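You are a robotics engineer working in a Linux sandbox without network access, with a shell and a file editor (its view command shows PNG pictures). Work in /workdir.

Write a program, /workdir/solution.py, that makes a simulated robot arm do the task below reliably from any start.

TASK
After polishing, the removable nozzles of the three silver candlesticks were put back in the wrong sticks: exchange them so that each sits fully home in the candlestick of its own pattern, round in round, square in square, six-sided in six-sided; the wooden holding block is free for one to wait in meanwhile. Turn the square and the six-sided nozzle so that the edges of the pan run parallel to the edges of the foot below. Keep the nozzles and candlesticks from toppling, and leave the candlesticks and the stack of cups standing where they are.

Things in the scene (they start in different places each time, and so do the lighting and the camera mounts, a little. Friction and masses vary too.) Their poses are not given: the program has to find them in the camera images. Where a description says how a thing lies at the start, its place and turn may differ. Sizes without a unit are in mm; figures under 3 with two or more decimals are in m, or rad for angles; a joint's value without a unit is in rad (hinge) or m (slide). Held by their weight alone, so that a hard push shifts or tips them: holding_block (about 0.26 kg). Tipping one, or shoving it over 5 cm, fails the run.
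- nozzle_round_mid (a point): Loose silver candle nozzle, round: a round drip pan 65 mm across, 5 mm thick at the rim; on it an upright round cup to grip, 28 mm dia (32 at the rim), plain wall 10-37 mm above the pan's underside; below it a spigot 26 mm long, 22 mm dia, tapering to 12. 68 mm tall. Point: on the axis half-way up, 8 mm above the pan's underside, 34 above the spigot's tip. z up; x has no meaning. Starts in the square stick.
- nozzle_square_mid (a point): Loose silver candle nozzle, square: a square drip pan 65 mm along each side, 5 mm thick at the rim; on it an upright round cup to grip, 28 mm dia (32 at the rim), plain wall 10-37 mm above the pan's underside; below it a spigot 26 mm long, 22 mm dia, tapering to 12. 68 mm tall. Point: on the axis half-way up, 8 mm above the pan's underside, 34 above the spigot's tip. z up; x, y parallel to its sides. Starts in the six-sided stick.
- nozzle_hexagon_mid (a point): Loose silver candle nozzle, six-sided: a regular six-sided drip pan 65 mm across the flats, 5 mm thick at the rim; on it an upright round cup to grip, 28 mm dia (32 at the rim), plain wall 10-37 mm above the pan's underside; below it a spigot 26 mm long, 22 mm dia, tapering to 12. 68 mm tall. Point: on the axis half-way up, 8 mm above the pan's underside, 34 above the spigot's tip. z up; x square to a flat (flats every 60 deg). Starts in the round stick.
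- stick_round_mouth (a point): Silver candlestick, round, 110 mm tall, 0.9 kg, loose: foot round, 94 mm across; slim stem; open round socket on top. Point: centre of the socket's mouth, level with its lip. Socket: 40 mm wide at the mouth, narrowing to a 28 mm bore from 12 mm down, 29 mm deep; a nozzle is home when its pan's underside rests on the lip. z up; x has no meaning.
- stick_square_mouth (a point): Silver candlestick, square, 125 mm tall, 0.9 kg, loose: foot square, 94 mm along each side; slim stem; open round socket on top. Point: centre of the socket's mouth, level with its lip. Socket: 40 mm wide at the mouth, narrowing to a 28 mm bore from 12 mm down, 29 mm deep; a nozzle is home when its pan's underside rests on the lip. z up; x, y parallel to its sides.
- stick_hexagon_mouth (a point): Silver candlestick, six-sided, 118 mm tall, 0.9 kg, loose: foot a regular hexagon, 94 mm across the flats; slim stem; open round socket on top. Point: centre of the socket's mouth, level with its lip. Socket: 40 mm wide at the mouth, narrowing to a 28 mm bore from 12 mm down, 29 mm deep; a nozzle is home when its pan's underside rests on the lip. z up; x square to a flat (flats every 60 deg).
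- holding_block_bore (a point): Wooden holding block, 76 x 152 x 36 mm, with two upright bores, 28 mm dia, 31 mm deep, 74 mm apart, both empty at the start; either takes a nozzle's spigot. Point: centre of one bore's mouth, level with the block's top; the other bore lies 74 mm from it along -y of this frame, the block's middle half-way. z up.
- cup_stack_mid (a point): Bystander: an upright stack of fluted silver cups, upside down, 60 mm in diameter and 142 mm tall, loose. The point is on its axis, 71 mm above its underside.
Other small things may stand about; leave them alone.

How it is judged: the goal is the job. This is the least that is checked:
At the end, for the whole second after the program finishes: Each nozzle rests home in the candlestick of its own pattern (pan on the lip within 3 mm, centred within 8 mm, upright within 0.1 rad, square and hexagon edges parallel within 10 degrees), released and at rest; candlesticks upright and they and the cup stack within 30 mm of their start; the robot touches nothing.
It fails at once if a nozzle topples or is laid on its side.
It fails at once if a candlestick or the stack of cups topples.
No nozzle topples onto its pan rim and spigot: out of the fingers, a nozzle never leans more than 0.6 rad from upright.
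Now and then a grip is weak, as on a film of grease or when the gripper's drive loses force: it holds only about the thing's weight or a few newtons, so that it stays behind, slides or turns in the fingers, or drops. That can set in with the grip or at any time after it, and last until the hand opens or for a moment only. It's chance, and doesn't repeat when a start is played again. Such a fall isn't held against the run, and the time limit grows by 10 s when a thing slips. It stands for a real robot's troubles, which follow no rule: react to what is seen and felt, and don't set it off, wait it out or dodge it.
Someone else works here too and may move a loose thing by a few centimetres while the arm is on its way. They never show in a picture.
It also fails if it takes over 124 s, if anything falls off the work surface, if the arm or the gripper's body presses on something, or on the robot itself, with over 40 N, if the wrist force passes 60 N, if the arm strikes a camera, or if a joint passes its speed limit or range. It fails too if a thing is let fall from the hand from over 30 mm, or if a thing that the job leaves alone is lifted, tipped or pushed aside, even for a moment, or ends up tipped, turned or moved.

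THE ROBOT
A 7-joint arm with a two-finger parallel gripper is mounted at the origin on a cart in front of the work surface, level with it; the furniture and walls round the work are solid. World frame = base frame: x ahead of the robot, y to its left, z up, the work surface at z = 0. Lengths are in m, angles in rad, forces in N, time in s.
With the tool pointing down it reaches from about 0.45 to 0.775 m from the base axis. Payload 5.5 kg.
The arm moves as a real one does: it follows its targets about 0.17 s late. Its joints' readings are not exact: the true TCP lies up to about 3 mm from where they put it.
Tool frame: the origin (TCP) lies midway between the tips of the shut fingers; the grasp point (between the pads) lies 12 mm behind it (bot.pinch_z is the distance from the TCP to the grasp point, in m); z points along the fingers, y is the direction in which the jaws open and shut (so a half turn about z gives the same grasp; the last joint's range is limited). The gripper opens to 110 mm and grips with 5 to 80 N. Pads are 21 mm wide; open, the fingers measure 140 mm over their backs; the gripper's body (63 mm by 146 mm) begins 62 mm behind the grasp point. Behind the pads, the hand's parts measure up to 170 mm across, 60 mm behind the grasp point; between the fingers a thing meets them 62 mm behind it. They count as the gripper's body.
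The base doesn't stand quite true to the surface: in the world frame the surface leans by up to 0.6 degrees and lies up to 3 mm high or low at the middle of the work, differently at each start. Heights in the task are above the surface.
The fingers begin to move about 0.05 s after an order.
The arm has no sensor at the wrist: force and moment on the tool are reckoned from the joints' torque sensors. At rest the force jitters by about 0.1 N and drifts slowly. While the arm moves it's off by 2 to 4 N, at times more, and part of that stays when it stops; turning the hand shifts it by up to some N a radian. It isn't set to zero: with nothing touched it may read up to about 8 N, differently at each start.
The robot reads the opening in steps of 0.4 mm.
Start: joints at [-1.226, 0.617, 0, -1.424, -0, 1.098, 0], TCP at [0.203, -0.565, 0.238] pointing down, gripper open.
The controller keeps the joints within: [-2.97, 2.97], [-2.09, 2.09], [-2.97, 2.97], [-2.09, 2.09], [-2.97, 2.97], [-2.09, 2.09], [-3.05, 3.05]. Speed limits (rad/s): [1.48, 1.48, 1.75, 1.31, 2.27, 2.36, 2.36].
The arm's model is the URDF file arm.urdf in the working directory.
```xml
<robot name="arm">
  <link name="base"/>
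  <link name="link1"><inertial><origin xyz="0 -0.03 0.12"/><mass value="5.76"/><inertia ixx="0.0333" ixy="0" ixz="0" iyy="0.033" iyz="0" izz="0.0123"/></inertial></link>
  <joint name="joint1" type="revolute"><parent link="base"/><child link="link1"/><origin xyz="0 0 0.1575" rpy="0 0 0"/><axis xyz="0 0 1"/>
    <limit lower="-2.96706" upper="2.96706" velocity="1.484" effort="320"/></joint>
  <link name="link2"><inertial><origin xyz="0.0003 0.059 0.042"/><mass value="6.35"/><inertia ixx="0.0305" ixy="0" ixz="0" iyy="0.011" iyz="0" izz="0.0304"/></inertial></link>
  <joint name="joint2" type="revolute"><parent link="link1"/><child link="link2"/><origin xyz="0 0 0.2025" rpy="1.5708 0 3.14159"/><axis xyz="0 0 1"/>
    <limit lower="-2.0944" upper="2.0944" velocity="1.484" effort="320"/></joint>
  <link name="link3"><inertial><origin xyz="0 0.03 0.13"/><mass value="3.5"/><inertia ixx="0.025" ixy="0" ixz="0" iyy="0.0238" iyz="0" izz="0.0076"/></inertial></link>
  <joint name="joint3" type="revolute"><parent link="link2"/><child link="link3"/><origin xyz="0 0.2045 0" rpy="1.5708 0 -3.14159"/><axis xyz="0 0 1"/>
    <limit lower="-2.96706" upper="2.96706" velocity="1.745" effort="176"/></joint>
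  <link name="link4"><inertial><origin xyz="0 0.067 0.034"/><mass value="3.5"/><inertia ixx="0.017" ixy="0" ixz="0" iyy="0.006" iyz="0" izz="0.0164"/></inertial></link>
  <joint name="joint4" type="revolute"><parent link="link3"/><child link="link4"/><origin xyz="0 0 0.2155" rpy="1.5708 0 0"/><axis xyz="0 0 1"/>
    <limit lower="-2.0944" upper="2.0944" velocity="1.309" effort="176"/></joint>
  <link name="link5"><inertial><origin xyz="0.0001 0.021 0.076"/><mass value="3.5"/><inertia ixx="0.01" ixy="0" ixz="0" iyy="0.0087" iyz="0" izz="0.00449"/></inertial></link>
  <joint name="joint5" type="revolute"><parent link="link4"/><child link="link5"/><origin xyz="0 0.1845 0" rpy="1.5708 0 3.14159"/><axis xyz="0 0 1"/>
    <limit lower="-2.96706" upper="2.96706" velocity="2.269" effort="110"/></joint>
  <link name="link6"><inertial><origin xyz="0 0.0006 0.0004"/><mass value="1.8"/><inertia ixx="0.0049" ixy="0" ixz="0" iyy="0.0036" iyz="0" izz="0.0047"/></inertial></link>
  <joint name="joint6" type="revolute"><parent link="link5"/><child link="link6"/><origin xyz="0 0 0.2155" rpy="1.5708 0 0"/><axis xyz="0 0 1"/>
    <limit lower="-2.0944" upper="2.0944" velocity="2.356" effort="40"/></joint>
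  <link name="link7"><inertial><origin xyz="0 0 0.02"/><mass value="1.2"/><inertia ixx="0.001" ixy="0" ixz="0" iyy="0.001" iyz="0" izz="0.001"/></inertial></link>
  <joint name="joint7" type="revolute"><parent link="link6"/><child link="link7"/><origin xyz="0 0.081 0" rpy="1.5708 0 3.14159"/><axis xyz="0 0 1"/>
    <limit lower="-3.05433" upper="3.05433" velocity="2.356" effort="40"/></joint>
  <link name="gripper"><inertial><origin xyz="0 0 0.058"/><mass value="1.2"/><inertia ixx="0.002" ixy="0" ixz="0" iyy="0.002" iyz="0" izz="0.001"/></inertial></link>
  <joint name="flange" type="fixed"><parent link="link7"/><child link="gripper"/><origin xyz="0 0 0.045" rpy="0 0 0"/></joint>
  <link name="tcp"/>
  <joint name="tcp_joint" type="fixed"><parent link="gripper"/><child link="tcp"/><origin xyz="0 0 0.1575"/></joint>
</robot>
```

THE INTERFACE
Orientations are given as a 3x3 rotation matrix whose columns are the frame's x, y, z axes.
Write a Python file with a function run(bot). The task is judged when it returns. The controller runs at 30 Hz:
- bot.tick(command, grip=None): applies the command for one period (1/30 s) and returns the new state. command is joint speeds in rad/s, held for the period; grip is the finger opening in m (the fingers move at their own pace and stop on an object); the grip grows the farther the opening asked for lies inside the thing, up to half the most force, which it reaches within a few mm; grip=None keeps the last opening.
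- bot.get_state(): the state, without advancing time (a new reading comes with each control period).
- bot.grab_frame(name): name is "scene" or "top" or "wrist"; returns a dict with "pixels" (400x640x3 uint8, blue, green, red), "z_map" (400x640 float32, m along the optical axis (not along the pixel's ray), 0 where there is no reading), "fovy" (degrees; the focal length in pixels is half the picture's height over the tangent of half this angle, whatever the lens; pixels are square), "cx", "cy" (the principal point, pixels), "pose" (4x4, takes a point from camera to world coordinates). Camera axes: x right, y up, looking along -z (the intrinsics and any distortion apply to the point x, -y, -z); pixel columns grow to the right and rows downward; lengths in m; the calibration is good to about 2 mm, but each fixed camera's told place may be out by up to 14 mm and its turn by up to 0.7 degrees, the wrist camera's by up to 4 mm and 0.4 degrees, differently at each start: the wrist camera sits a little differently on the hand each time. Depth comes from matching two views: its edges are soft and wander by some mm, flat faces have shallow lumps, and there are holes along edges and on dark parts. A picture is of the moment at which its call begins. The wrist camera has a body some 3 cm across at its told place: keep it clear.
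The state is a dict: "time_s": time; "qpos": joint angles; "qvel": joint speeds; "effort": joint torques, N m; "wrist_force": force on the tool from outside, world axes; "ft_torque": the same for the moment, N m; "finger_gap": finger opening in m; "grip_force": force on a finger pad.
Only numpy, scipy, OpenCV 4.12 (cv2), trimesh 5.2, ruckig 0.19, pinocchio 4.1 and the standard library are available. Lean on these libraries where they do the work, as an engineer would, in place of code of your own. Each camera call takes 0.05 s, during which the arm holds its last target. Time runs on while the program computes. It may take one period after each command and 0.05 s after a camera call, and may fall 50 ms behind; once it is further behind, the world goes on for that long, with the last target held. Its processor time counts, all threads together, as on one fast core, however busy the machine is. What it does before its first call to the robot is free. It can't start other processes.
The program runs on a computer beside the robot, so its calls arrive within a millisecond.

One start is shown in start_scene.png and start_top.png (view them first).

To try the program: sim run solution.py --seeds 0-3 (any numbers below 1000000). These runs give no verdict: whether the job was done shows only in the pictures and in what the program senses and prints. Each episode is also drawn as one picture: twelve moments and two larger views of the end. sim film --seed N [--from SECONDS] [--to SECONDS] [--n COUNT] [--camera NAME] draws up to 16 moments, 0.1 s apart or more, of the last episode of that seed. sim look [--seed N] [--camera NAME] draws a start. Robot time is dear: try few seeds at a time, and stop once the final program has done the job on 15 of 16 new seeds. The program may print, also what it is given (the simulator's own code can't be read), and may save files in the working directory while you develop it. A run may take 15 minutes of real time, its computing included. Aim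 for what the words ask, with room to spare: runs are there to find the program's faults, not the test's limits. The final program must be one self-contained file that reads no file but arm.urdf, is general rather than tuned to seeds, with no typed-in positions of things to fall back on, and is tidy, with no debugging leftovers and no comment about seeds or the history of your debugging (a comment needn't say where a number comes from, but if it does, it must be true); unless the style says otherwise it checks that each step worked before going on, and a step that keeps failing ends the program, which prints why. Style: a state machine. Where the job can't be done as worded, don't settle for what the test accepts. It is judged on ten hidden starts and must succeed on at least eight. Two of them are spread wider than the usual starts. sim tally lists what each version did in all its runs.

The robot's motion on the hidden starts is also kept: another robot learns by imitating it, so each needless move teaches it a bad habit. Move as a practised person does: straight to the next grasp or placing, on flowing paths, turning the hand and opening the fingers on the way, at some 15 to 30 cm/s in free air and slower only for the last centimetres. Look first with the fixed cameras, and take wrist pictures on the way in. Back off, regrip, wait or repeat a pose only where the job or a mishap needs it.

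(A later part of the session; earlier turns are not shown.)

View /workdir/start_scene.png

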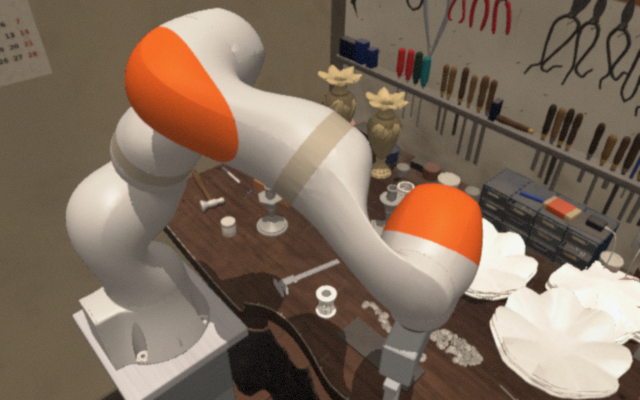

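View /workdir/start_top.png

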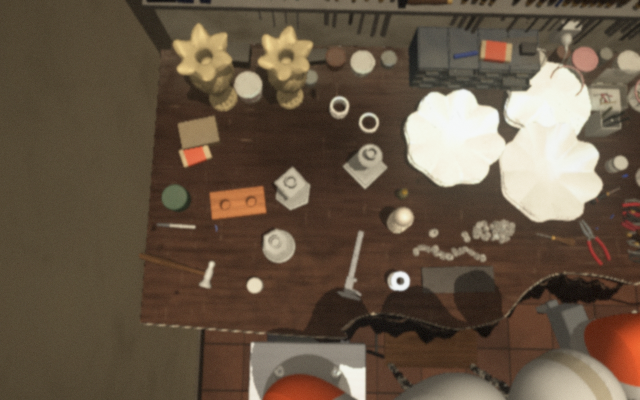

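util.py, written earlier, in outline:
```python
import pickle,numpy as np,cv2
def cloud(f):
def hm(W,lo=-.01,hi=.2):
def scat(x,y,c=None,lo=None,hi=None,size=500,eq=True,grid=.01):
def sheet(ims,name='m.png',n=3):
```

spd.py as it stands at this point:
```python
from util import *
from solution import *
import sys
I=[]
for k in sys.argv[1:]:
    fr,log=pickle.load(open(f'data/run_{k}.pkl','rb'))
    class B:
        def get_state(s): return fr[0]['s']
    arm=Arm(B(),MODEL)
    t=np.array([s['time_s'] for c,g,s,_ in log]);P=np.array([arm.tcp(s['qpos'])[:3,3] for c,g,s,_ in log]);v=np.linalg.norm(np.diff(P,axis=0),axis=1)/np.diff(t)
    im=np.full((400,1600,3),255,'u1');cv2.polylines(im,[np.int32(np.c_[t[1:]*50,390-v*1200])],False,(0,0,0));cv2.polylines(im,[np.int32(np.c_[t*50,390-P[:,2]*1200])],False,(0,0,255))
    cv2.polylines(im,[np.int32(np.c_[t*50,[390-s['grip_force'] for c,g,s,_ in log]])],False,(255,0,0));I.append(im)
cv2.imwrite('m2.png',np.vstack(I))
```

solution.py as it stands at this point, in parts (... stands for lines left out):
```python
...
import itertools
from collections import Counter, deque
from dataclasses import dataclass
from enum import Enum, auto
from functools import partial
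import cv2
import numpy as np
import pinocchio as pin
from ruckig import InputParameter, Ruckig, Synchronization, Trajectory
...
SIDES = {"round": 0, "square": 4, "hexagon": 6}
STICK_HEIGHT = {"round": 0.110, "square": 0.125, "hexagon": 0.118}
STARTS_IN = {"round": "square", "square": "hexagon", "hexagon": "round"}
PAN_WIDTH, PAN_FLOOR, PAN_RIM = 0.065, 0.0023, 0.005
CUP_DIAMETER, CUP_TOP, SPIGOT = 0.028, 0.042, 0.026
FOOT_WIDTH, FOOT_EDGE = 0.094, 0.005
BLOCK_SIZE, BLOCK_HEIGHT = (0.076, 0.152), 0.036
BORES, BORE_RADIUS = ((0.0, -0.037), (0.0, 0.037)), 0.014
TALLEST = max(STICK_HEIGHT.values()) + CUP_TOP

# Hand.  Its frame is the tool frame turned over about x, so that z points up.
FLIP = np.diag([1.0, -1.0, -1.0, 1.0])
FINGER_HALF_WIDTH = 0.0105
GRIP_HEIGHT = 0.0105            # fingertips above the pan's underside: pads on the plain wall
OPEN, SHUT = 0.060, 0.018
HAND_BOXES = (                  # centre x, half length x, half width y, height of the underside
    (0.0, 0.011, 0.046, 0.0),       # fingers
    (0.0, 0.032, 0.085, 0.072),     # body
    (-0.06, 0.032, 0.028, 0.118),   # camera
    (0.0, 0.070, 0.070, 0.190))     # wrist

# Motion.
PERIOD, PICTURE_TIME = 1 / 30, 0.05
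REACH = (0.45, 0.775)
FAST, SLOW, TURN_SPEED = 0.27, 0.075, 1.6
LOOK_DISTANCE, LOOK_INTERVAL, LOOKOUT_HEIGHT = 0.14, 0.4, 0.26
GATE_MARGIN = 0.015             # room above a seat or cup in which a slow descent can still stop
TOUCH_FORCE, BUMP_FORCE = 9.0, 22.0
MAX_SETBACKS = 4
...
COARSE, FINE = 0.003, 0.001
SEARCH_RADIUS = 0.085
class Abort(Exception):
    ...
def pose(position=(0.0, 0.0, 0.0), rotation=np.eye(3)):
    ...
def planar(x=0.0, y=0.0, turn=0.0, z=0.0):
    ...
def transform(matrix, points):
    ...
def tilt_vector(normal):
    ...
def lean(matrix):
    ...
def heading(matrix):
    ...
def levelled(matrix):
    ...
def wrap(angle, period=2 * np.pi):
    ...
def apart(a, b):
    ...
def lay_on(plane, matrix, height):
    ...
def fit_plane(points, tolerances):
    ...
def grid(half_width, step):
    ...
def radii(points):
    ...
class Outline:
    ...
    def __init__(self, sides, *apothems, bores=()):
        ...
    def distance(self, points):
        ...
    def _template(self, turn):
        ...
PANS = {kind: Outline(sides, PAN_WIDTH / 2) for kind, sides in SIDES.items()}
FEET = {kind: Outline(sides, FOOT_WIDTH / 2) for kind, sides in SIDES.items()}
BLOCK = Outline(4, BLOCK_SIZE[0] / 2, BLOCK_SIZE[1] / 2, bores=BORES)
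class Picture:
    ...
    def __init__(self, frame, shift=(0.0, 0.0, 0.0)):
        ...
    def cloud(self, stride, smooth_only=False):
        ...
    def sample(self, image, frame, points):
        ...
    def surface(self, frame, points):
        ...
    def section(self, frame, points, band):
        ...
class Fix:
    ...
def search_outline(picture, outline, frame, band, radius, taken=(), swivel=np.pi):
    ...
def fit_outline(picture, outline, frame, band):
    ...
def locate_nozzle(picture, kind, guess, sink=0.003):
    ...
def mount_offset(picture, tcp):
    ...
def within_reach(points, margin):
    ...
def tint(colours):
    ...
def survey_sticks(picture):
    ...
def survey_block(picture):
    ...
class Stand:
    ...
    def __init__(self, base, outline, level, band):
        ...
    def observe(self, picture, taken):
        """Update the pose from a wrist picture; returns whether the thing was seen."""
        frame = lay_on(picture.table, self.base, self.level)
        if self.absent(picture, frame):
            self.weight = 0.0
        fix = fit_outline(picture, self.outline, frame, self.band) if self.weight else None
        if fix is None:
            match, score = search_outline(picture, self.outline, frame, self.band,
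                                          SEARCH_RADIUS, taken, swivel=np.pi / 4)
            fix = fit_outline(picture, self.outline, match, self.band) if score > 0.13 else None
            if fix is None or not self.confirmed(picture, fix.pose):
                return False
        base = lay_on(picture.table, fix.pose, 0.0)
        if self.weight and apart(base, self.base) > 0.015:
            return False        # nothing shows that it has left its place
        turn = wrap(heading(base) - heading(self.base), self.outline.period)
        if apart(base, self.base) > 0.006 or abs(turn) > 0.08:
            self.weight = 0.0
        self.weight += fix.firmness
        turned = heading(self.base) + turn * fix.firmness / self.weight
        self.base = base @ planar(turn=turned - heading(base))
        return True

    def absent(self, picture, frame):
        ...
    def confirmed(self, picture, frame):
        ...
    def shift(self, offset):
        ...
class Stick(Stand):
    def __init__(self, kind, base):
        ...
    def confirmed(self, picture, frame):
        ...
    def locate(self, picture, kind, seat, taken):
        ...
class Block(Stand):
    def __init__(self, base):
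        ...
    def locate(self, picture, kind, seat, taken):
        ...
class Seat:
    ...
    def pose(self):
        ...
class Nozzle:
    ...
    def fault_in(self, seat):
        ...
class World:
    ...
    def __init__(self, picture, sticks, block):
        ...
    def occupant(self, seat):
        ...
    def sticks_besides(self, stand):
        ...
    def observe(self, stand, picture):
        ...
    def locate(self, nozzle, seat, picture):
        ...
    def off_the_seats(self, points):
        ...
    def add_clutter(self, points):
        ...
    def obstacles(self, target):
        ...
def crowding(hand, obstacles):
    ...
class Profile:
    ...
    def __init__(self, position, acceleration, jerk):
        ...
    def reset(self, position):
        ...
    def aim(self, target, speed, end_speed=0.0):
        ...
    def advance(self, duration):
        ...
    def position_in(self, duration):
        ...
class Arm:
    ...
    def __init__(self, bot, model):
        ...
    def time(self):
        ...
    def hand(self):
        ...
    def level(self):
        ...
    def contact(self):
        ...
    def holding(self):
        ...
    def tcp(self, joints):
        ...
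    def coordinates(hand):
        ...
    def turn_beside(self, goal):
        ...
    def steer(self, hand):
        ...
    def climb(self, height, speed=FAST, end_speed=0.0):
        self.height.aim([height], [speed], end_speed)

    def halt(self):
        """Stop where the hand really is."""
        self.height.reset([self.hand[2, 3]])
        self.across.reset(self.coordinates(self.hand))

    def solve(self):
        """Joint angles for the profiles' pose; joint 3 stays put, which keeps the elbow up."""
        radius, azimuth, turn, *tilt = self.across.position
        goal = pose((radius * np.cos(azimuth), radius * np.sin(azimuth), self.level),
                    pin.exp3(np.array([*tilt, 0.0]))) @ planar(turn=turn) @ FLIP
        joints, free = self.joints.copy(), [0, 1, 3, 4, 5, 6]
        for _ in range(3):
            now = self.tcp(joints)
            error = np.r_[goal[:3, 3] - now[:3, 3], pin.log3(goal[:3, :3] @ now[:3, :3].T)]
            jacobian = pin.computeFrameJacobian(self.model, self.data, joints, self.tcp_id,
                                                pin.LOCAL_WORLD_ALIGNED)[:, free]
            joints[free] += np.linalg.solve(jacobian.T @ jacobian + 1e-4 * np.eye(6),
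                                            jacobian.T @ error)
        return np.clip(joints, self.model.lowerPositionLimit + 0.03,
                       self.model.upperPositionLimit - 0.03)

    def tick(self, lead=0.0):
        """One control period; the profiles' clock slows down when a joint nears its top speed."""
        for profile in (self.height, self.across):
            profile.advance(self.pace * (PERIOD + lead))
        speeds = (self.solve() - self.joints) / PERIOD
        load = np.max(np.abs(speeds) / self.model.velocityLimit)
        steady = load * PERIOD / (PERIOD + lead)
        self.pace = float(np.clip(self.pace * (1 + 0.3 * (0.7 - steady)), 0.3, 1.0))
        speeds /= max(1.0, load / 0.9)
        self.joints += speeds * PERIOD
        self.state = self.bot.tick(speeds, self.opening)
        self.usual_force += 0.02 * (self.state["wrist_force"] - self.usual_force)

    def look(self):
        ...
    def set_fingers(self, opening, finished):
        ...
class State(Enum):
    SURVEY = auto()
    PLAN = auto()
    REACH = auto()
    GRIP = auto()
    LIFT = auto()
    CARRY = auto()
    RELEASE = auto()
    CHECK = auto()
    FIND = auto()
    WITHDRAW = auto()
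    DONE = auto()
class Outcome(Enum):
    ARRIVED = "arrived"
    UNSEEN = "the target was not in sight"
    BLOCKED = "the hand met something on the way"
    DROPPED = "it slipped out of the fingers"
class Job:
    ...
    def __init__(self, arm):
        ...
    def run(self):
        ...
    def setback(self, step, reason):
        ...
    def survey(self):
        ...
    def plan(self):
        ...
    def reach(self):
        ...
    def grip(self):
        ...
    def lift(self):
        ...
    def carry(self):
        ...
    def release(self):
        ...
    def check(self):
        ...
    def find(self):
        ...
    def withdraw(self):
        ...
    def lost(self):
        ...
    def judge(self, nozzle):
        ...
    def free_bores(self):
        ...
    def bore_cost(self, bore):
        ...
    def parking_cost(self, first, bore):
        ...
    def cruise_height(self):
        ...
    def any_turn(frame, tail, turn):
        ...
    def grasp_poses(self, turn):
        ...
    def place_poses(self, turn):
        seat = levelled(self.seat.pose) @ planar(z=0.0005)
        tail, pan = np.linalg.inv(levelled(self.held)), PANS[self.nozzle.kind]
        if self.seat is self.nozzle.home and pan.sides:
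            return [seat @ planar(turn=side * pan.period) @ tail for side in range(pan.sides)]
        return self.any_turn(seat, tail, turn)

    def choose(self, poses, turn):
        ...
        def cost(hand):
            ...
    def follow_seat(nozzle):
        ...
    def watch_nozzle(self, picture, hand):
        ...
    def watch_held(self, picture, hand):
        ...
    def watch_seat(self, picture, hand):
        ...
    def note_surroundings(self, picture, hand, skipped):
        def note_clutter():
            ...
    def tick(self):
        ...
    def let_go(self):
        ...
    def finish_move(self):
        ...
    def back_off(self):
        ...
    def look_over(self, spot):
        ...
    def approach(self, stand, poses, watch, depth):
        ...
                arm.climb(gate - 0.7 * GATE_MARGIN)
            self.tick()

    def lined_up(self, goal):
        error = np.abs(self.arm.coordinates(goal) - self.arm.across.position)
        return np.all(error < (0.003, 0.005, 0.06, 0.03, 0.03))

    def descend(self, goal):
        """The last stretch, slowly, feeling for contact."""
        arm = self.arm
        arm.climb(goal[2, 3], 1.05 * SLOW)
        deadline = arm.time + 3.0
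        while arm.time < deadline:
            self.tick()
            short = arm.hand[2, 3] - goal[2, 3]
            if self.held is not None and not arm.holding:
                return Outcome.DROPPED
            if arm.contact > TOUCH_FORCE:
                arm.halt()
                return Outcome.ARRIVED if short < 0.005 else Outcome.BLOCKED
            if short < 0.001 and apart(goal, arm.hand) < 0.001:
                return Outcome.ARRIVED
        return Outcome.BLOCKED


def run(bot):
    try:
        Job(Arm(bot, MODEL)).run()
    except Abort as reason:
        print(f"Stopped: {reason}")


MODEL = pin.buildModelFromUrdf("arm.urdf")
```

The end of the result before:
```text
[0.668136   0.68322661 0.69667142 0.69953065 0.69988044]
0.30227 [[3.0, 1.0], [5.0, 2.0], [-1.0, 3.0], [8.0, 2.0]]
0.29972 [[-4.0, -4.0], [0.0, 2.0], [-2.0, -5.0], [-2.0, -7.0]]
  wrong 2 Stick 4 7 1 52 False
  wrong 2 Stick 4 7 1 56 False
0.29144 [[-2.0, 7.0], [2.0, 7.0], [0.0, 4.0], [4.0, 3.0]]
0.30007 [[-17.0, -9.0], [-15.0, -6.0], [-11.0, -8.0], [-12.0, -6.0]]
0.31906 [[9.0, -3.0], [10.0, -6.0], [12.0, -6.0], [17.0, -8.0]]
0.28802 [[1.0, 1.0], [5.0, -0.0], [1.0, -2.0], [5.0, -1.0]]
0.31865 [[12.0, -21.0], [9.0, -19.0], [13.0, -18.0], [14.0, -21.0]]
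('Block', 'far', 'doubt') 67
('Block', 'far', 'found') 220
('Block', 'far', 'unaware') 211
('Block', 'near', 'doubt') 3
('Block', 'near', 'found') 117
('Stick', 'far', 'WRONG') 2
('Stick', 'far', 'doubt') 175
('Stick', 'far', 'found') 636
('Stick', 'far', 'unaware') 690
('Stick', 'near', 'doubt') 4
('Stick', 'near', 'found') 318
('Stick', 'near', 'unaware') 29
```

```bash
cd /workdir; python - <<'E'
s=open('solution.py').read()
a='''        if self.weight and apart(base, self.base) > 0.015:
            return False        # nothing shows that it has left its place
'''
assert a in s;open('solution.py','w').write(s.replace(a,''))
E
OMP_NUM_THREADS=1 python a5.py 0.30227 0.29972 0.29144 0.30007 0.31906 0.28802 0.31865 | tail -14
cat > inject.py <<'E'

_n=[0];_rng=np.random.default_rng()
_ap=Job.approach
def _approach(self,stand,poses,watch,depth):
    _n[0]+=1;n=_n[0]
    if n in (1,2,4,5):   # believed place 40 mm off until the hand is nearly there
        a=_rng.random()*6.28;d=np.array([np.cos(a),np.sin(a),0])*.04;stand.shift(d);st={'on':True}
        if self.held is None: self.nozzle.pose=pose(d)@self.nozzle.pose
        b=(self.seat.pose if self.held is not None else self.nozzle.pose);w0=watch;print('inject shift',n,np.round(d*1e3))
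        def watch(p,h): return True if apart(h,b)>.04 and st['on'] else (st.update(on=False) or w0(p,h))
    return _ap(self,stand,poses,watch,depth)
Job.approach=_approach
_pp=Job.place_poses
def _place(self,turn):
    H=_pp(self,turn)
    if _n[0]==2: H=[planar(z=-.0035)@h for h in H]      # slid unnoticed
    if _n[0]==4: H=[h@planar(turn=.25) for h in H]      # turned unnoticed
    return H
Job.place_poses=_place
_l=Job.lift
def _lift(self):
    if _n[0]==7:      # stays behind
        self.arm.opening=.033;[self.arm.tick() for _ in range(4)];z=self.arm.hand[2,3];t=self.arm.tick;print('inject stay')
        def tick(lead=0.):
            if self.arm.hand[2,3]>z+.034 and self.arm.opening==.033: self.arm.opening=SHUT
            t(lead)
        self.arm.tick=tick
    return _l(self)
Job.lift=_lift
E
cat solution.py devtail.py inject.py > devi.py; sim run devi.py --seeds 10-11
```

```text
0.28802 [[1.0, 1.0], [5.0, -0.0], [1.0, -2.0], [5.0, -1.0]]
0.31865 [[12.0, -21.0], [9.0, -19.0], [13.0, -18.0], [14.0, -21.0]]
('Block', 'far', 'doubt') 67
('Block', 'far', 'found') 232
('Block', 'far', 'unaware') 199
('Block', 'near', 'doubt') 3
('Block', 'near', 'found') 117
('Stick', 'far', 'WRONG') 3
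('Stick', 'far', 'doubt') 175
('Stick', 'far', 'found') 718
('Stick', 'far', 'unaware') 607
('Stick', 'near', 'doubt') 4
('Stick', 'near', 'found') 345
('Stick', 'near', 'unaware') 2
seed 10: ran (34.34 s, 0.39 s of it while the program computed)
  peaks (forces smoothed over 0.04 s; joint_speed as a share of its limit): {'wrist_N': 48.23, 'joint_speed': 0.5}
  printed:
    inject shift 1 [ 35. -20.   0.]
          MOVED the round stick 37 mm first=True t=3.3
          MOVED the square stick 40 mm first=True t=3.3
          MOVED the hexagon stick 40 mm first=True t=3.4
          MOVED block 47 mm first=True t=3.4
    inject shift 2 [-38. -13.   0.]
          MOVED block 39 mm first=False t=6.6
     8.03 check hexagon in the block(0.9 -0.6 0.5 h-14.4 l0.1)
    inject shift 4 [ 38. -12.   0.]
          MOVED the round stick 41 mm first=True t=13.1
    14.68 check round in the round stick(0.0 -0.0 0.6 h0.0 l0.1)
    inject shift 5 [-25.  32.   0.]
          MOVED the hexagon stick 41 mm first=True t=16.4
    20.94 check square in the square stick(0.0 -0.0 0.6 h0.6 l0.1)
    inject stay
     24.6 s  carrying the hexagon nozzle: it slipped out of the fingers
    24.64 find hexagon in the block(0.5 -0.1 0.6 h-13.7 l0.1)
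    32.01 check hexagon in the hexagon stick(0.2 -0.0 0.6 h-0.4 l0.1)
     32.8 s  all three nozzles are home
    key 0.31077
    low grip force 24.0083 24.6417 20
seed 11: ran (36.98 s, 0.34 s of it while the program computed)
  peaks (forces smoothed over 0.04 s; joint_speed as a share of its limit): {'wrist_N': 40.78, 'joint_speed': 0.69}
  printed:
    inject shift 1 [-37. -16.   0.]
          MOVED the hexagon stick 56 mm first=True t=3.5
          MOVED the square stick 41 mm first=True t=3.6
    inject shift 2 [-17. -36.   0.]
          MOVED the round stick 44 mm first=True t=7.0
     8.18 check square in the block(-0.1 -0.9 0.5 h9.6 l0.1)
    inject shift 4 [ 4. 40.  0.]
          MOVED the hexagon stick 41 mm first=False t=12.4
     14.2 s  seating the hexagon nozzle: it is not parallel to the foot
    14.00 check hexagon in the hexagon stick(-0.2 -0.1 0.8 h13.2 l0.1)
    inject shift 5 [-26. -30.   0.]
          MOVED the hexagon stick 40 mm first=False t=14.6
    18.72 check hexagon in the hexagon stick(-0.4 -0.3 0.8 h-1.4 l0.1)
    inject stay
     22.2 s  carrying the round nozzle: it slipped out of the fingers
    22.22 find round in the square stick(-0.1 -0.5 0.9 h-0.0 l0.2)
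    28.50 check round in the round stick(0.2 -0.9 0.8 h-0.0 l0.1)
    34.65 check square in the square stick(0.2 -0.0 0.8 h-0.6 l0.1)
     35.5 s  all three nozzles are home
    key 0.27884
    low grip force 21.55 33.1833 23
seed 10 drawn, picture: /workdir/pics/film_22_10.png
seed 11 drawn, picture: /workdir/pics/film_22_11.png
2 run
```

```bash
cd /workdir; python - <<'E'
from util import *
from solution import *
fr,log=load('0.31077')
class B:
    def get_state(s): return fr[0]['s']
arm=Arm(B(),MODEL);F=np.array([s['wrist_force'][2] for c,g,s,t in log]);i=F.argmax();q=fr[0]['s']['qpos']+np.cumsum([c for c,g,s,t in log],0)/30
for j in range(i-12,i+10): c,g,s,t=log[j];print(t,round(s['time_s'],2),'%.1f %.1f'%(arm.tcp(q[j])[2,3]*1e3,arm.tcp(s['qpos'])[2,3]*1e3),s['wrist_force'].round(1),round(s['grip_force']))
print([(g,round(s['finger_gap']*1e3,1),round(s['grip_force'],1)) for c,g,s,t in log if t in('grip','lift')][:14])
E
python spd.py 0.31077 0.27884; grep -n "" data/run_0.27884.txt | sed -n 1,40p
```

View /workdir/m2.png

```text
carry 7.53 59.0 69.5 [-0.6  2.3  4.2] 40
carry 7.56 56.4 67.6 [-1.1  1.4  3.4] 40
carry 7.59 53.8 65.5 [-1.2  2.2  2.9] 40
carry 7.62 51.2 63.2 [-1.   2.2  2.6] 40
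carry 7.66 48.7 60.8 [-0.5  2.4  2.8] 40
carry 7.69 46.6 58.4 [0.6 1.6 2.6] 40
carry 7.72 45.0 55.9 [0.8 1.7 2.7] 40
carry 7.76 44.1 53.5 [1.3 1.4 2.2] 40
carry 7.79 43.8 51.2 [1.5 2.1 0.9] 40
carry 7.83 43.7 49.3 [1.1 2.2 0.4] 40
carry 7.86 43.7 47.7 [0.9 1.9 0.5] 40
carry 7.89 43.7 46.8 [-8.1  5.2 52.3] 40
release 7.92 46.8 46.6 [-10.1   6.5  59.9] 40
release 7.96 46.8 46.4 [3.3 0.8 1.1] 0
release 7.99 46.8 45.7 [-0.2  1.8  1.4] 0
release 8.03 46.8 45.7 [0.2 1.7 2.1] 0
check 8.06 46.8 45.9 [0.3 1.8 2.4] 0
check 8.09 47.1 46.1 [0.4 1.8 2.5] 0
check 8.12 47.8 46.3 [0.2 2.  2.4] 0
check 8.16 50.8 46.5 [0.4 2.2 2.3] 0
check 8.24 56.7 48.0 [-0.   2.4  1.9] 0
reach 8.28 61.4 48.9 [0.8 2.1 0.2] 0
[(0.018, 59.9, 0.0), (0.018, 58.4, 0.0), (0.018, 50.8, 0.0), (0.018, 40.2, 0.0), (0.018, 29.2, 0.0), (0.018, 27.7, 40.0), (0.018, 27.7, 40.0), (0.018, 27.7, 40.0), (0.018, 27.7, 40.0), (0.018, 27.7, 40.0), (0.018, 27.7, 40.0), (0.018, 27.7, 40.0), (0.018, 27.7, 40.0), (0.018, 27.7, 40.0)]
1: 0.00 survey 
2: 0.00 plan square->the block
3:      MOVED the hexagon stick 56 mm first=True t=3.5
4:      3.55 #4 watch_nozzle True (453.1 3.6 114.1 h-34.1 l0.5) hand(408.2 -19.4 200.5 h176.5 l0.4)
5:      MOVED the square stick 41 mm first=True t=3.6
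6:      3.87 #5 watch_nozzle True (453.2 4.0 114.4 h-33.8 l0.6) hand(417.9 -13.0 173.7 h178.1 l1.7)
7:      4.08 #6 watch_nozzle True (453.0 3.6 114.5 h-33.5 l0.6) hand(418.8 -8.3 169.8 h178.2 l0.3)
8:      4.30 #7 watch_nozzle True (453.0 3.7 114.5 h-33.3 l0.7) hand(441.8 -1.1 174.9 h178.2 l0.1)
9: 0.00 reach (452.9 3.7 126.0 h178.2 l0.0) F1.5 crowd 0.0
10: 5.03 grip 
11: 5.20 lift  held(0.0 0.0 -10.5 h148.5 l0.0) gap 27.7 f 40
12:      6.93 #9 watch_seat True (621.8 -161.5 33.4 h31.2 l0.7) hand(624.0 -153.6 217.9 h164.2 l0.0) held(-0.4 0.3 -10.2 h148.5 l0.7)
13:      MOVED the round stick 44 mm first=True t=7.0
14:      7.35 #10 watch_seat True (621.7 -160.8 33.6 h31.3 l0.7) hand(634.1 -172.7 128.5 h162.2 l0.0) held(-0.4 0.4 -10.3 h148.2 l0.6)
15: 5.47 carry (621.3 -160.2 44.7 h162.2 l0.0) F47.4 crowd 0.0 held(-0.4 0.4 -10.3 h148.2 l0.6) gap 27.7 f 40
16: 8.05 release 
17:      8.40 #11 watch_nozzle True (623.0 -161.2 34.6 h40.9 l0.7) hand(621.3 -160.2 44.4 h162.2 l0.0)
18: 8.18 check square in the block(-0.1 -0.9 0.5 h9.6 l0.1)
19: 8.40 plan hexagon->the hexagon stick
20:      9.32 #12 watch_nozzle True (687.5 -2.4 106.7 h-10.3 l0.7) hand(642.3 -122.1 195.5 h165.9 l0.0)
21:      9.73 #13 watch_nozzle True (688.1 -2.3 107.8 h-9.9 l0.8) hand(677.9 -28.6 194.7 h173.8 l0.0)
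22:      9.95 #14 watch_nozzle True (688.6 -2.2 108.2 h-10.4 l0.9) hand(685.8 -5.9 172.4 h176.0 l0.0)
23: 8.40 reach (688.6 -2.2 119.5 h176.5 l0.0) F1.1 crowd 0.0
24:10.65 grip 
25:10.82 lift  held(0.0 0.0 -10.5 h173.1 l0.0) gap 27.7 f 40
26:      MOVED the hexagon stick 41 mm first=False t=12.4
27:      12.45 #16 watch_seat True (453.7 2.7 114.1 h-10.9 l0.7) hand(487.1 39.0 218.6 h-172.1 l0.0) held(-0.1 0.4 -10.3 h172.8 l0.8)
28:      12.77 #17 watch_seat True (453.8 3.4 114.3 h-11.2 l0.7) hand(458.6 42.2 178.0 h-170.1 l0.0) held(-0.2 0.4 -10.3 h173.5 l0.7)
29:      12.98 #18 watch_seat True (453.9 3.3 114.2 h-11.0 l0.7) hand(456.7 29.8 172.2 h-169.8 l0.0) held(-0.4 0.5 -10.5 h173.5 l0.9)
30:      13.20 #19 watch_seat True (453.3 3.5 114.0 h-10.9 l0.7) hand(455.8 10.5 171.3 h-169.9 l0.0) held(-0.2 0.5 -10.4 h173.8 l0.8)
31:11.08 carry (453.1 4.1 125.7 h-170.4 l0.0) F1.8 crowd 0.0 held(-0.2 0.5 -10.4 h173.8 l0.8) gap 27.7 f 40
32:13.87 release 
33:      14.22 #20 watch_nozzle True (453.4 3.8 114.9 h2.3 l0.8) hand(453.1 4.1 125.0 h-170.4 l0.0)
34:14.00 check hexagon in the hexagon stick(-0.2 -0.1 0.8 h13.2 l0.1)
35:14.22 plan hexagon->the hexagon stick
36:      MOVED the hexagon stick 40 mm first=False t=14.6
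37:      14.60 #21 watch_nozzle True (452.8 3.4 114.7 h2.8 l0.8) hand(451.2 1.4 160.1 h-170.7 l0.0)
38:      15.02 #22 watch_nozzle True (452.6 3.2 114.4 h2.7 l0.7) hand(431.7 -23.6 201.0 h-173.8 l0.0)
39:      15.43 #23 watch_nozzle True (452.9 3.2 114.5 h2.8 l0.8) hand(446.2 -3.4 195.0 h-174.2 l0.0)
40:14.22 reach (452.9 3.2 125.7 h-174.4 l0.0) F1.1 crowd 0.0
```

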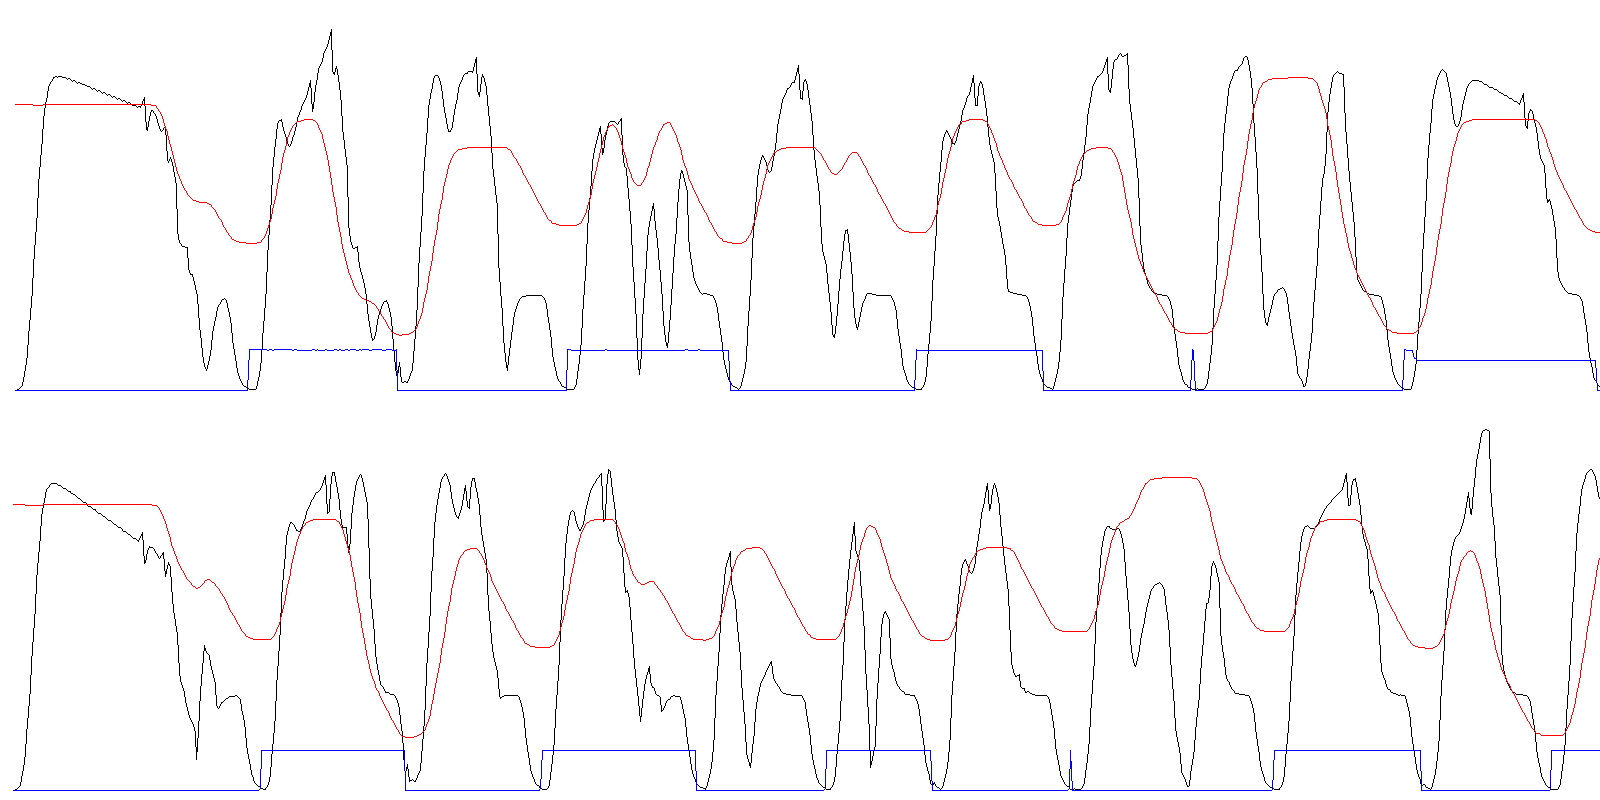

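```bash
cd /workdir; python - <<'E'
s=open('solution.py').read()
def rep(a,b):
    global s
    assert s.count(a)==1,(a,s.count(a));s=s.replace(a,b)
def between(a,b,new):
    global s
    i=s.index(a);j=s.index(b,i);s=s[:i]+new+s[j:]
between('    def solve(self)','    def tick(self, lead','''    def solve(self):
        """Joint angles for the profiles' pose; joint 3 stays put, which keeps the elbow up.

        With a joint at its stop, the hand keeps its place and gives up a little of its tilt.
        """
        radius, azimuth, turn, *tilt = self.across.position
        goal = pose((radius * np.cos(azimuth), radius * np.sin(azimuth), self.level),
                    pin.exp3(np.array([*tilt, 0.0]))) @ planar(turn=turn) @ FLIP
        limits = self.model.upperPositionLimit - 0.025
        weights = np.array([1.0, 1.0, 1.0, 0.05, 0.05, 0.05])
        joints, free = self.joints.copy(), np.arange(7) != 2
        for _ in range(4):
            now = self.tcp(joints)
            error = np.r_[goal[:3, 3] - now[:3, 3], pin.log3(goal[:3, :3] @ now[:3, :3].T)]
            jacobian = pin.computeFrameJacobian(self.model, self.data, joints, self.tcp_id,
                                                pin.LOCAL_WORLD_ALIGNED)[:, free] * weights[:, None]
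            joints[free] += np.linalg.solve(jacobian.T @ jacobian + 5e-5 * np.eye(free.sum()),
                                            jacobian.T @ (error * weights))
            free &= np.abs(joints) <= limits
            joints = np.clip(joints, -limits, limits)
        return joints

''')
between('    def descend(self','def run(bot)','''    def descend(self, goal):
        """The last stretch, slowly, feeling for contact.

        A held nozzle is gripped lightly here, so that it gives way if it meets its seat early.
        """
        arm, carrying = self.arm, self.held is not None
        arm.climb(goal[2, 3], 1.05 * SLOW)      # just above the speed the hand arrives with
        deadline = arm.time + 3.0
        while arm.time < deadline:
            short = arm.hand[2, 3] - goal[2, 3]
            if carrying and not arm.holding:
                return Outcome.DROPPED
            if carrying and short < SPIGOT + GATE_MARGIN / 2 and arm.opening == SHUT:
                arm.opening = arm.state["finger_gap"] - LIGHT_SQUEEZE
            if arm.contact > TOUCH_FORCE:
                arm.halt()
                if short < 0.005:
                    return Outcome.ARRIVED
                break
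            if short < 0.001 and apart(goal, arm.hand) < 0.001:
                return Outcome.ARRIVED
            self.tick()
        if carrying:
            arm.opening = SHUT
        return Outcome.BLOCKED


''')
rep("OPEN, SHUT = 0.060, 0.018\n","OPEN, SHUT, LIGHT_SQUEEZE = 0.060, 0.018, 0.0008\n")
rep("GRIP_HEIGHT = 0.0105 ","GRIP_HEIGHT = 0.011  ")
rep("planar(z=0.0005)","planar(z=0.0007)")
open('solution.py','w').write(s)
E
cat > inject.py <<'E'

_pp=Job.place_poses
def _place(self,turn): return [planar(z=-.0037)@h for h in _pp(self,turn)]
Job.place_poses=_place
E
python - <<'E'
from solution import *
class B:
    q=np.array([-1.226,.6173,0,-1.4244,0,1.0983,0])
    def get_state(s): return dict(time_s=0,qpos=s.q.copy(),wrist_force=np.zeros(3))
    def tick(s,c,g): s.q=s.q+c/30;s.m=max(getattr(s,'m',0),np.max(abs(c)/MODEL.velocityLimit));return s.get_state()
b=B();a=Arm(b,MODEL)
for x,y,z,h in [(.41,0,.226,3),(.41,0,.121,3),(.39,0,.121,2),(.42,0,.047,3),(.42,0,.226,3),(.78,0,.226,3),(.80,0,.226,2),(.80,0,.047,2),(.80,0,.26,2),(.5,.3,.226,5)]:
    g=planar(x,y,h,z);a.steer(g);a.climb(z);n=0;b.m=0
    while a.across.remaining or a.height.remaining: a.tick();n+=1
    a.tick();print(x,z,n,((a.hand-g)[:3,3]*1e3).round(2),np.degrees(lean(a.hand)).round(1),b.q.round(2),round(b.m,2))
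E
cat solution.py devtail.py inject.py > devi.py; sim run devi.py --seeds 12 | tee o.txt; python - <<'E'
from util import *
k=[l.split()[1] for l in open('o.txt') if 'key' in l][0];fr,log=load(k)
F=np.array([s['wrist_force'][2] for c,g,s,t in log]);i=F.argmax()
for j in range(i-18,i+4): c,g,s,t=log[j];print(t,round(s['time_s'],2),g,s['wrist_force'].round(1),round(s['grip_force'],1),s['finger_gap'])
print([(round(log[j][2]['grip_force'],1),round(log[j][2]['wrist_force'][2],1)) for j in range(len(log)-1) if log[j][3]=='carry' and log[j+1][3]=='release'])
E
```

```text
0.41 0.226 101 [ 0.  0. -0.] 0.0 [-0.    0.25  0.   -2.02 -0.    0.87  0.14] 0.29
0.41 0.121 26 [0.21 0.   0.02] 1.3 [-0.    0.47  0.   -2.07 -0.    0.62  0.14] 0.39
0.39 0.121 37 [ 0.82 -0.    0.09] 5.3 [-0.    0.47  0.   -2.07 -0.    0.69  1.14] 0.68
0.42 0.047 37 [0. 0. 0.] 0.0 [-0.    0.65  0.   -2.06 -0.    0.43  0.14] 0.68
0.42 0.226 34 [0. 0. 0.] 0.0 [-0.    0.27  0.   -1.99 -0.    0.88  0.14] 0.41
0.78 0.226 63 [-0.  0. -0.] 0.0 [ 0.    1.14  0.   -0.5   0.    1.5   0.14] 0.79
0.8 0.226 37 [-0. -0. -0.] 0.0 [ 0.    1.27  0.   -0.25  0.    1.63  1.14] 0.68
0.8 0.047 34 [-0.  0.  0.] 0.0 [ 0.    1.39  0.   -0.44  0.    1.31  1.14] 0.38
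0.8 0.26 38 [-0.02  0.   -0.01] 0.2 [ 0.    1.34  0.   -0.01  0.    1.79  1.14] 0.69
0.5 0.226 86 [-0.  0.  0.] 0.0 [ 0.54  0.6   0.   -1.49 -0.    1.05 -1.32] 0.9
seed 12: ran (25.34 s, 0.28 s of it while the program computed)
  peaks (forces smoothed over 0.04 s; joint_speed as a share of its limit): {'wrist_N': 55.85, 'joint_speed': 0.58}
  printed:
     7.49 check square in the block(0.7 -0.2 0.4 h43.8 l0.0)
    12.28 check hexagon in the hexagon stick(0.6 0.0 0.3 h-0.1 l0.1)
    18.09 check round in the round stick(0.4 -0.4 0.3 h-0.0 l0.2)
    23.04 check square in the square stick(0.4 -0.2 0.3 h0.5 l0.2)
     23.9 s  all three nozzles are home
    key 0.27869
seed 12 drawn, picture: /workdir/pics/film_23_12.png
1 run
carry 22.34 0.018 [-0.1  3.2 -1.1] 40.0 0.027667
carry 22.38 0.018 [ 0.2  3.3 -1.3] 40.0 0.027667
carry 22.41 0.018 [ 1.2  3.4 -1.3] 40.0 0.027667
carry 22.44 0.018 [ 2.3  3.  -1. ] 40.0 0.027667
carry 22.48 0.018 [ 1.9  1.4 -1.5] 40.0 0.027667
carry 22.51 0.018 [ 2.1  0.  -1.6] 40.0 0.027667
carry 22.54 0.026867000000000002 [ 1.8  0.  -1.5] 40.0 0.027667
carry 22.57 0.026867000000000002 [ 1.6  0.  -2.3] 40.0 0.027667
carry 22.61 0.026867000000000002 [ 1.2  0.7 -1.9] 39.6 0.027667
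carry 22.64 0.026867000000000002 [ 1.4  0.9 -2.4] 39.5 0.027667
carry 22.68 0.026867000000000002 [ 1.9  1.2 -2.2] 39.5 0.027667
carry 22.71 0.026867000000000002 [ 1.3  0.9 -1.2] 39.5 0.027667
carry 22.74 0.026867000000000002 [ 0.3  0.8 -0.3] 39.5 0.027667
carry 22.77 0.026867000000000002 [-0.   1.6 -0.4] 39.5 0.027667
carry 22.81 0.026867000000000002 [ 0.3  1.6 -0.7] 39.5 0.027667
carry 22.84 0.026867000000000002 [ 0.4  2.2 -1.1] 39.5 0.027667
carry 22.88 0.026867000000000002 [ 0.1  1.9 -1. ] 39.5 0.027667
carry 22.91 0.026867000000000002 [-1.9  1.6 21. ] 39.5 0.027667
release 22.94 0.06 [-14.5  -6.4  68. ] 39.3 0.027667
release 22.98 0.06 [ 2.7  2.5 -2. ] 0.0 0.029183
release 23.01 0.06 [-1.2  1.  -0.8] 0.0 0.036763
release 23.04 0.06 [-0.1  1.6  0.5] 0.0 0.047375
[(39.2, np.float64(23.9)), (39.3, np.float64(53.6)), (39.1, np.float64(38.9)), (39.5, np.float64(21.0))]
```

```bash
cd /workdir; python - <<'E'
s=open('solution.py').read()
def rep(a,b):
    global s
    assert s.count(a)==1,(a,s.count(a));s=s.replace(a,b)
rep('''            if carrying and short < SPIGOT + GATE_MARGIN / 2 and arm.opening == SHUT:
                arm.opening = arm.state["finger_gap"] - LIGHT_SQUEEZE
''','''            if carrying and short < SPIGOT + GATE_MARGIN / 2:
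                arm.opening = LIGHT
''')
rep("OPEN, SHUT, LIGHT_SQUEEZE = 0.060, 0.018, 0.0008\n","OPEN, LIGHT, SHUT = 0.060, CUP_DIAMETER - 0.0003, 0.018     # finger openings\n")
open('solution.py','w').write(s)
E
cat solution.py devtail.py inject.py > devi.py; sim run devi.py --seeds 13 | tee o.txt; python - <<'E'
from util import *
k=[l.split()[1] for l in open('o.txt') if 'key' in l][0];fr,log=load(k)
F=np.array([s['wrist_force'][2] for c,g,s,t in log]);i=F.argmax()
for j in range(i-14,i+4): c,g,s,t=log[j];print(t,round(s['time_s'],2),g,s['wrist_force'].round(1),round(s['grip_force'],1),s['finger_gap'])
print([(round(log[j][2]['grip_force'],1),round(log[j][2]['wrist_force'][2],1)) for j in range(len(log)-1) if log[j][3]=='carry' and log[j+1][3]=='release'])
E
```

```text
seed 13: ran (26.29 s, 0.28 s of it while the program computed)
  peaks (forces smoothed over 0.04 s; joint_speed as a share of its limit): {'wrist_N': 26.23, 'joint_speed': 0.69}
  printed:
     7.69 check round in the block(0.8 -0.3 0.4 h0.0 l0.1)
    12.89 check square in the square stick(0.1 -0.3 0.3 h-0.1 l0.1)
    17.91 check hexagon in the hexagon stick(0.7 0.2 0.3 h-0.2 l0.1)
    23.99 check round in the round stick(0.9 -0.2 0.4 h0.0 l0.1)
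     24.8 s  all three nozzles are home
    key 0.31965
    low grip force 7.2583 23.8583 41
seed 13 drawn, picture: /workdir/pics/film_24_13.png
1 run
carry 17.31 0.018 [1.5 3.5 1. ] 40.0 0.027667
carry 17.34 0.018 [1.6 3.  1.2] 40.0 0.027667
carry 17.38 0.0277 [0.9 3.6 2. ] 40.0 0.027667
carry 17.41 0.0277 [1.5 2.8 1.8] 40.0 0.027667
carry 17.44 0.0277 [2.2 2.9 2.4] 19.9 0.028046
carry 17.48 0.0277 [2.1 3.3 2.4] 16.9 0.028046
carry 17.51 0.0277 [2.1 2.6 2.7] 16.2 0.028046
carry 17.54 0.0277 [1.8 1.8 3. ] 16.0 0.028046
carry 17.57 0.0277 [1.5 2.1 2.5] 16.0 0.028046
carry 17.61 0.0277 [1.7 1.9 1.7] 16.0 0.028046
carry 17.64 0.0277 [2.1 1.2 1.4] 16.0 0.028046
carry 17.68 0.0277 [1.5 1.5 0.8] 16.0 0.028046
carry 17.71 0.0277 [2.1 1.2 1.1] 16.0 0.028046
carry 17.74 0.0277 [2.6 0.9 0.3] 16.0 0.028046
carry 17.77 0.0277 [-3.9 -0.3 33.6] 16.1 0.028046
release 17.81 0.06 [-4.3 -0.3 30.4] 16.0 0.028046
release 17.84 0.06 [2.  1.1 1.9] 0.0 0.029561999999999998
release 17.88 0.06 [1.5 1.8 1.4] 0.0 0.037142
[(16.0, np.float64(29.9)), (16.1, np.float64(23.5)), (16.1, np.float64(33.6)), (16.2, np.float64(33.2))]
```

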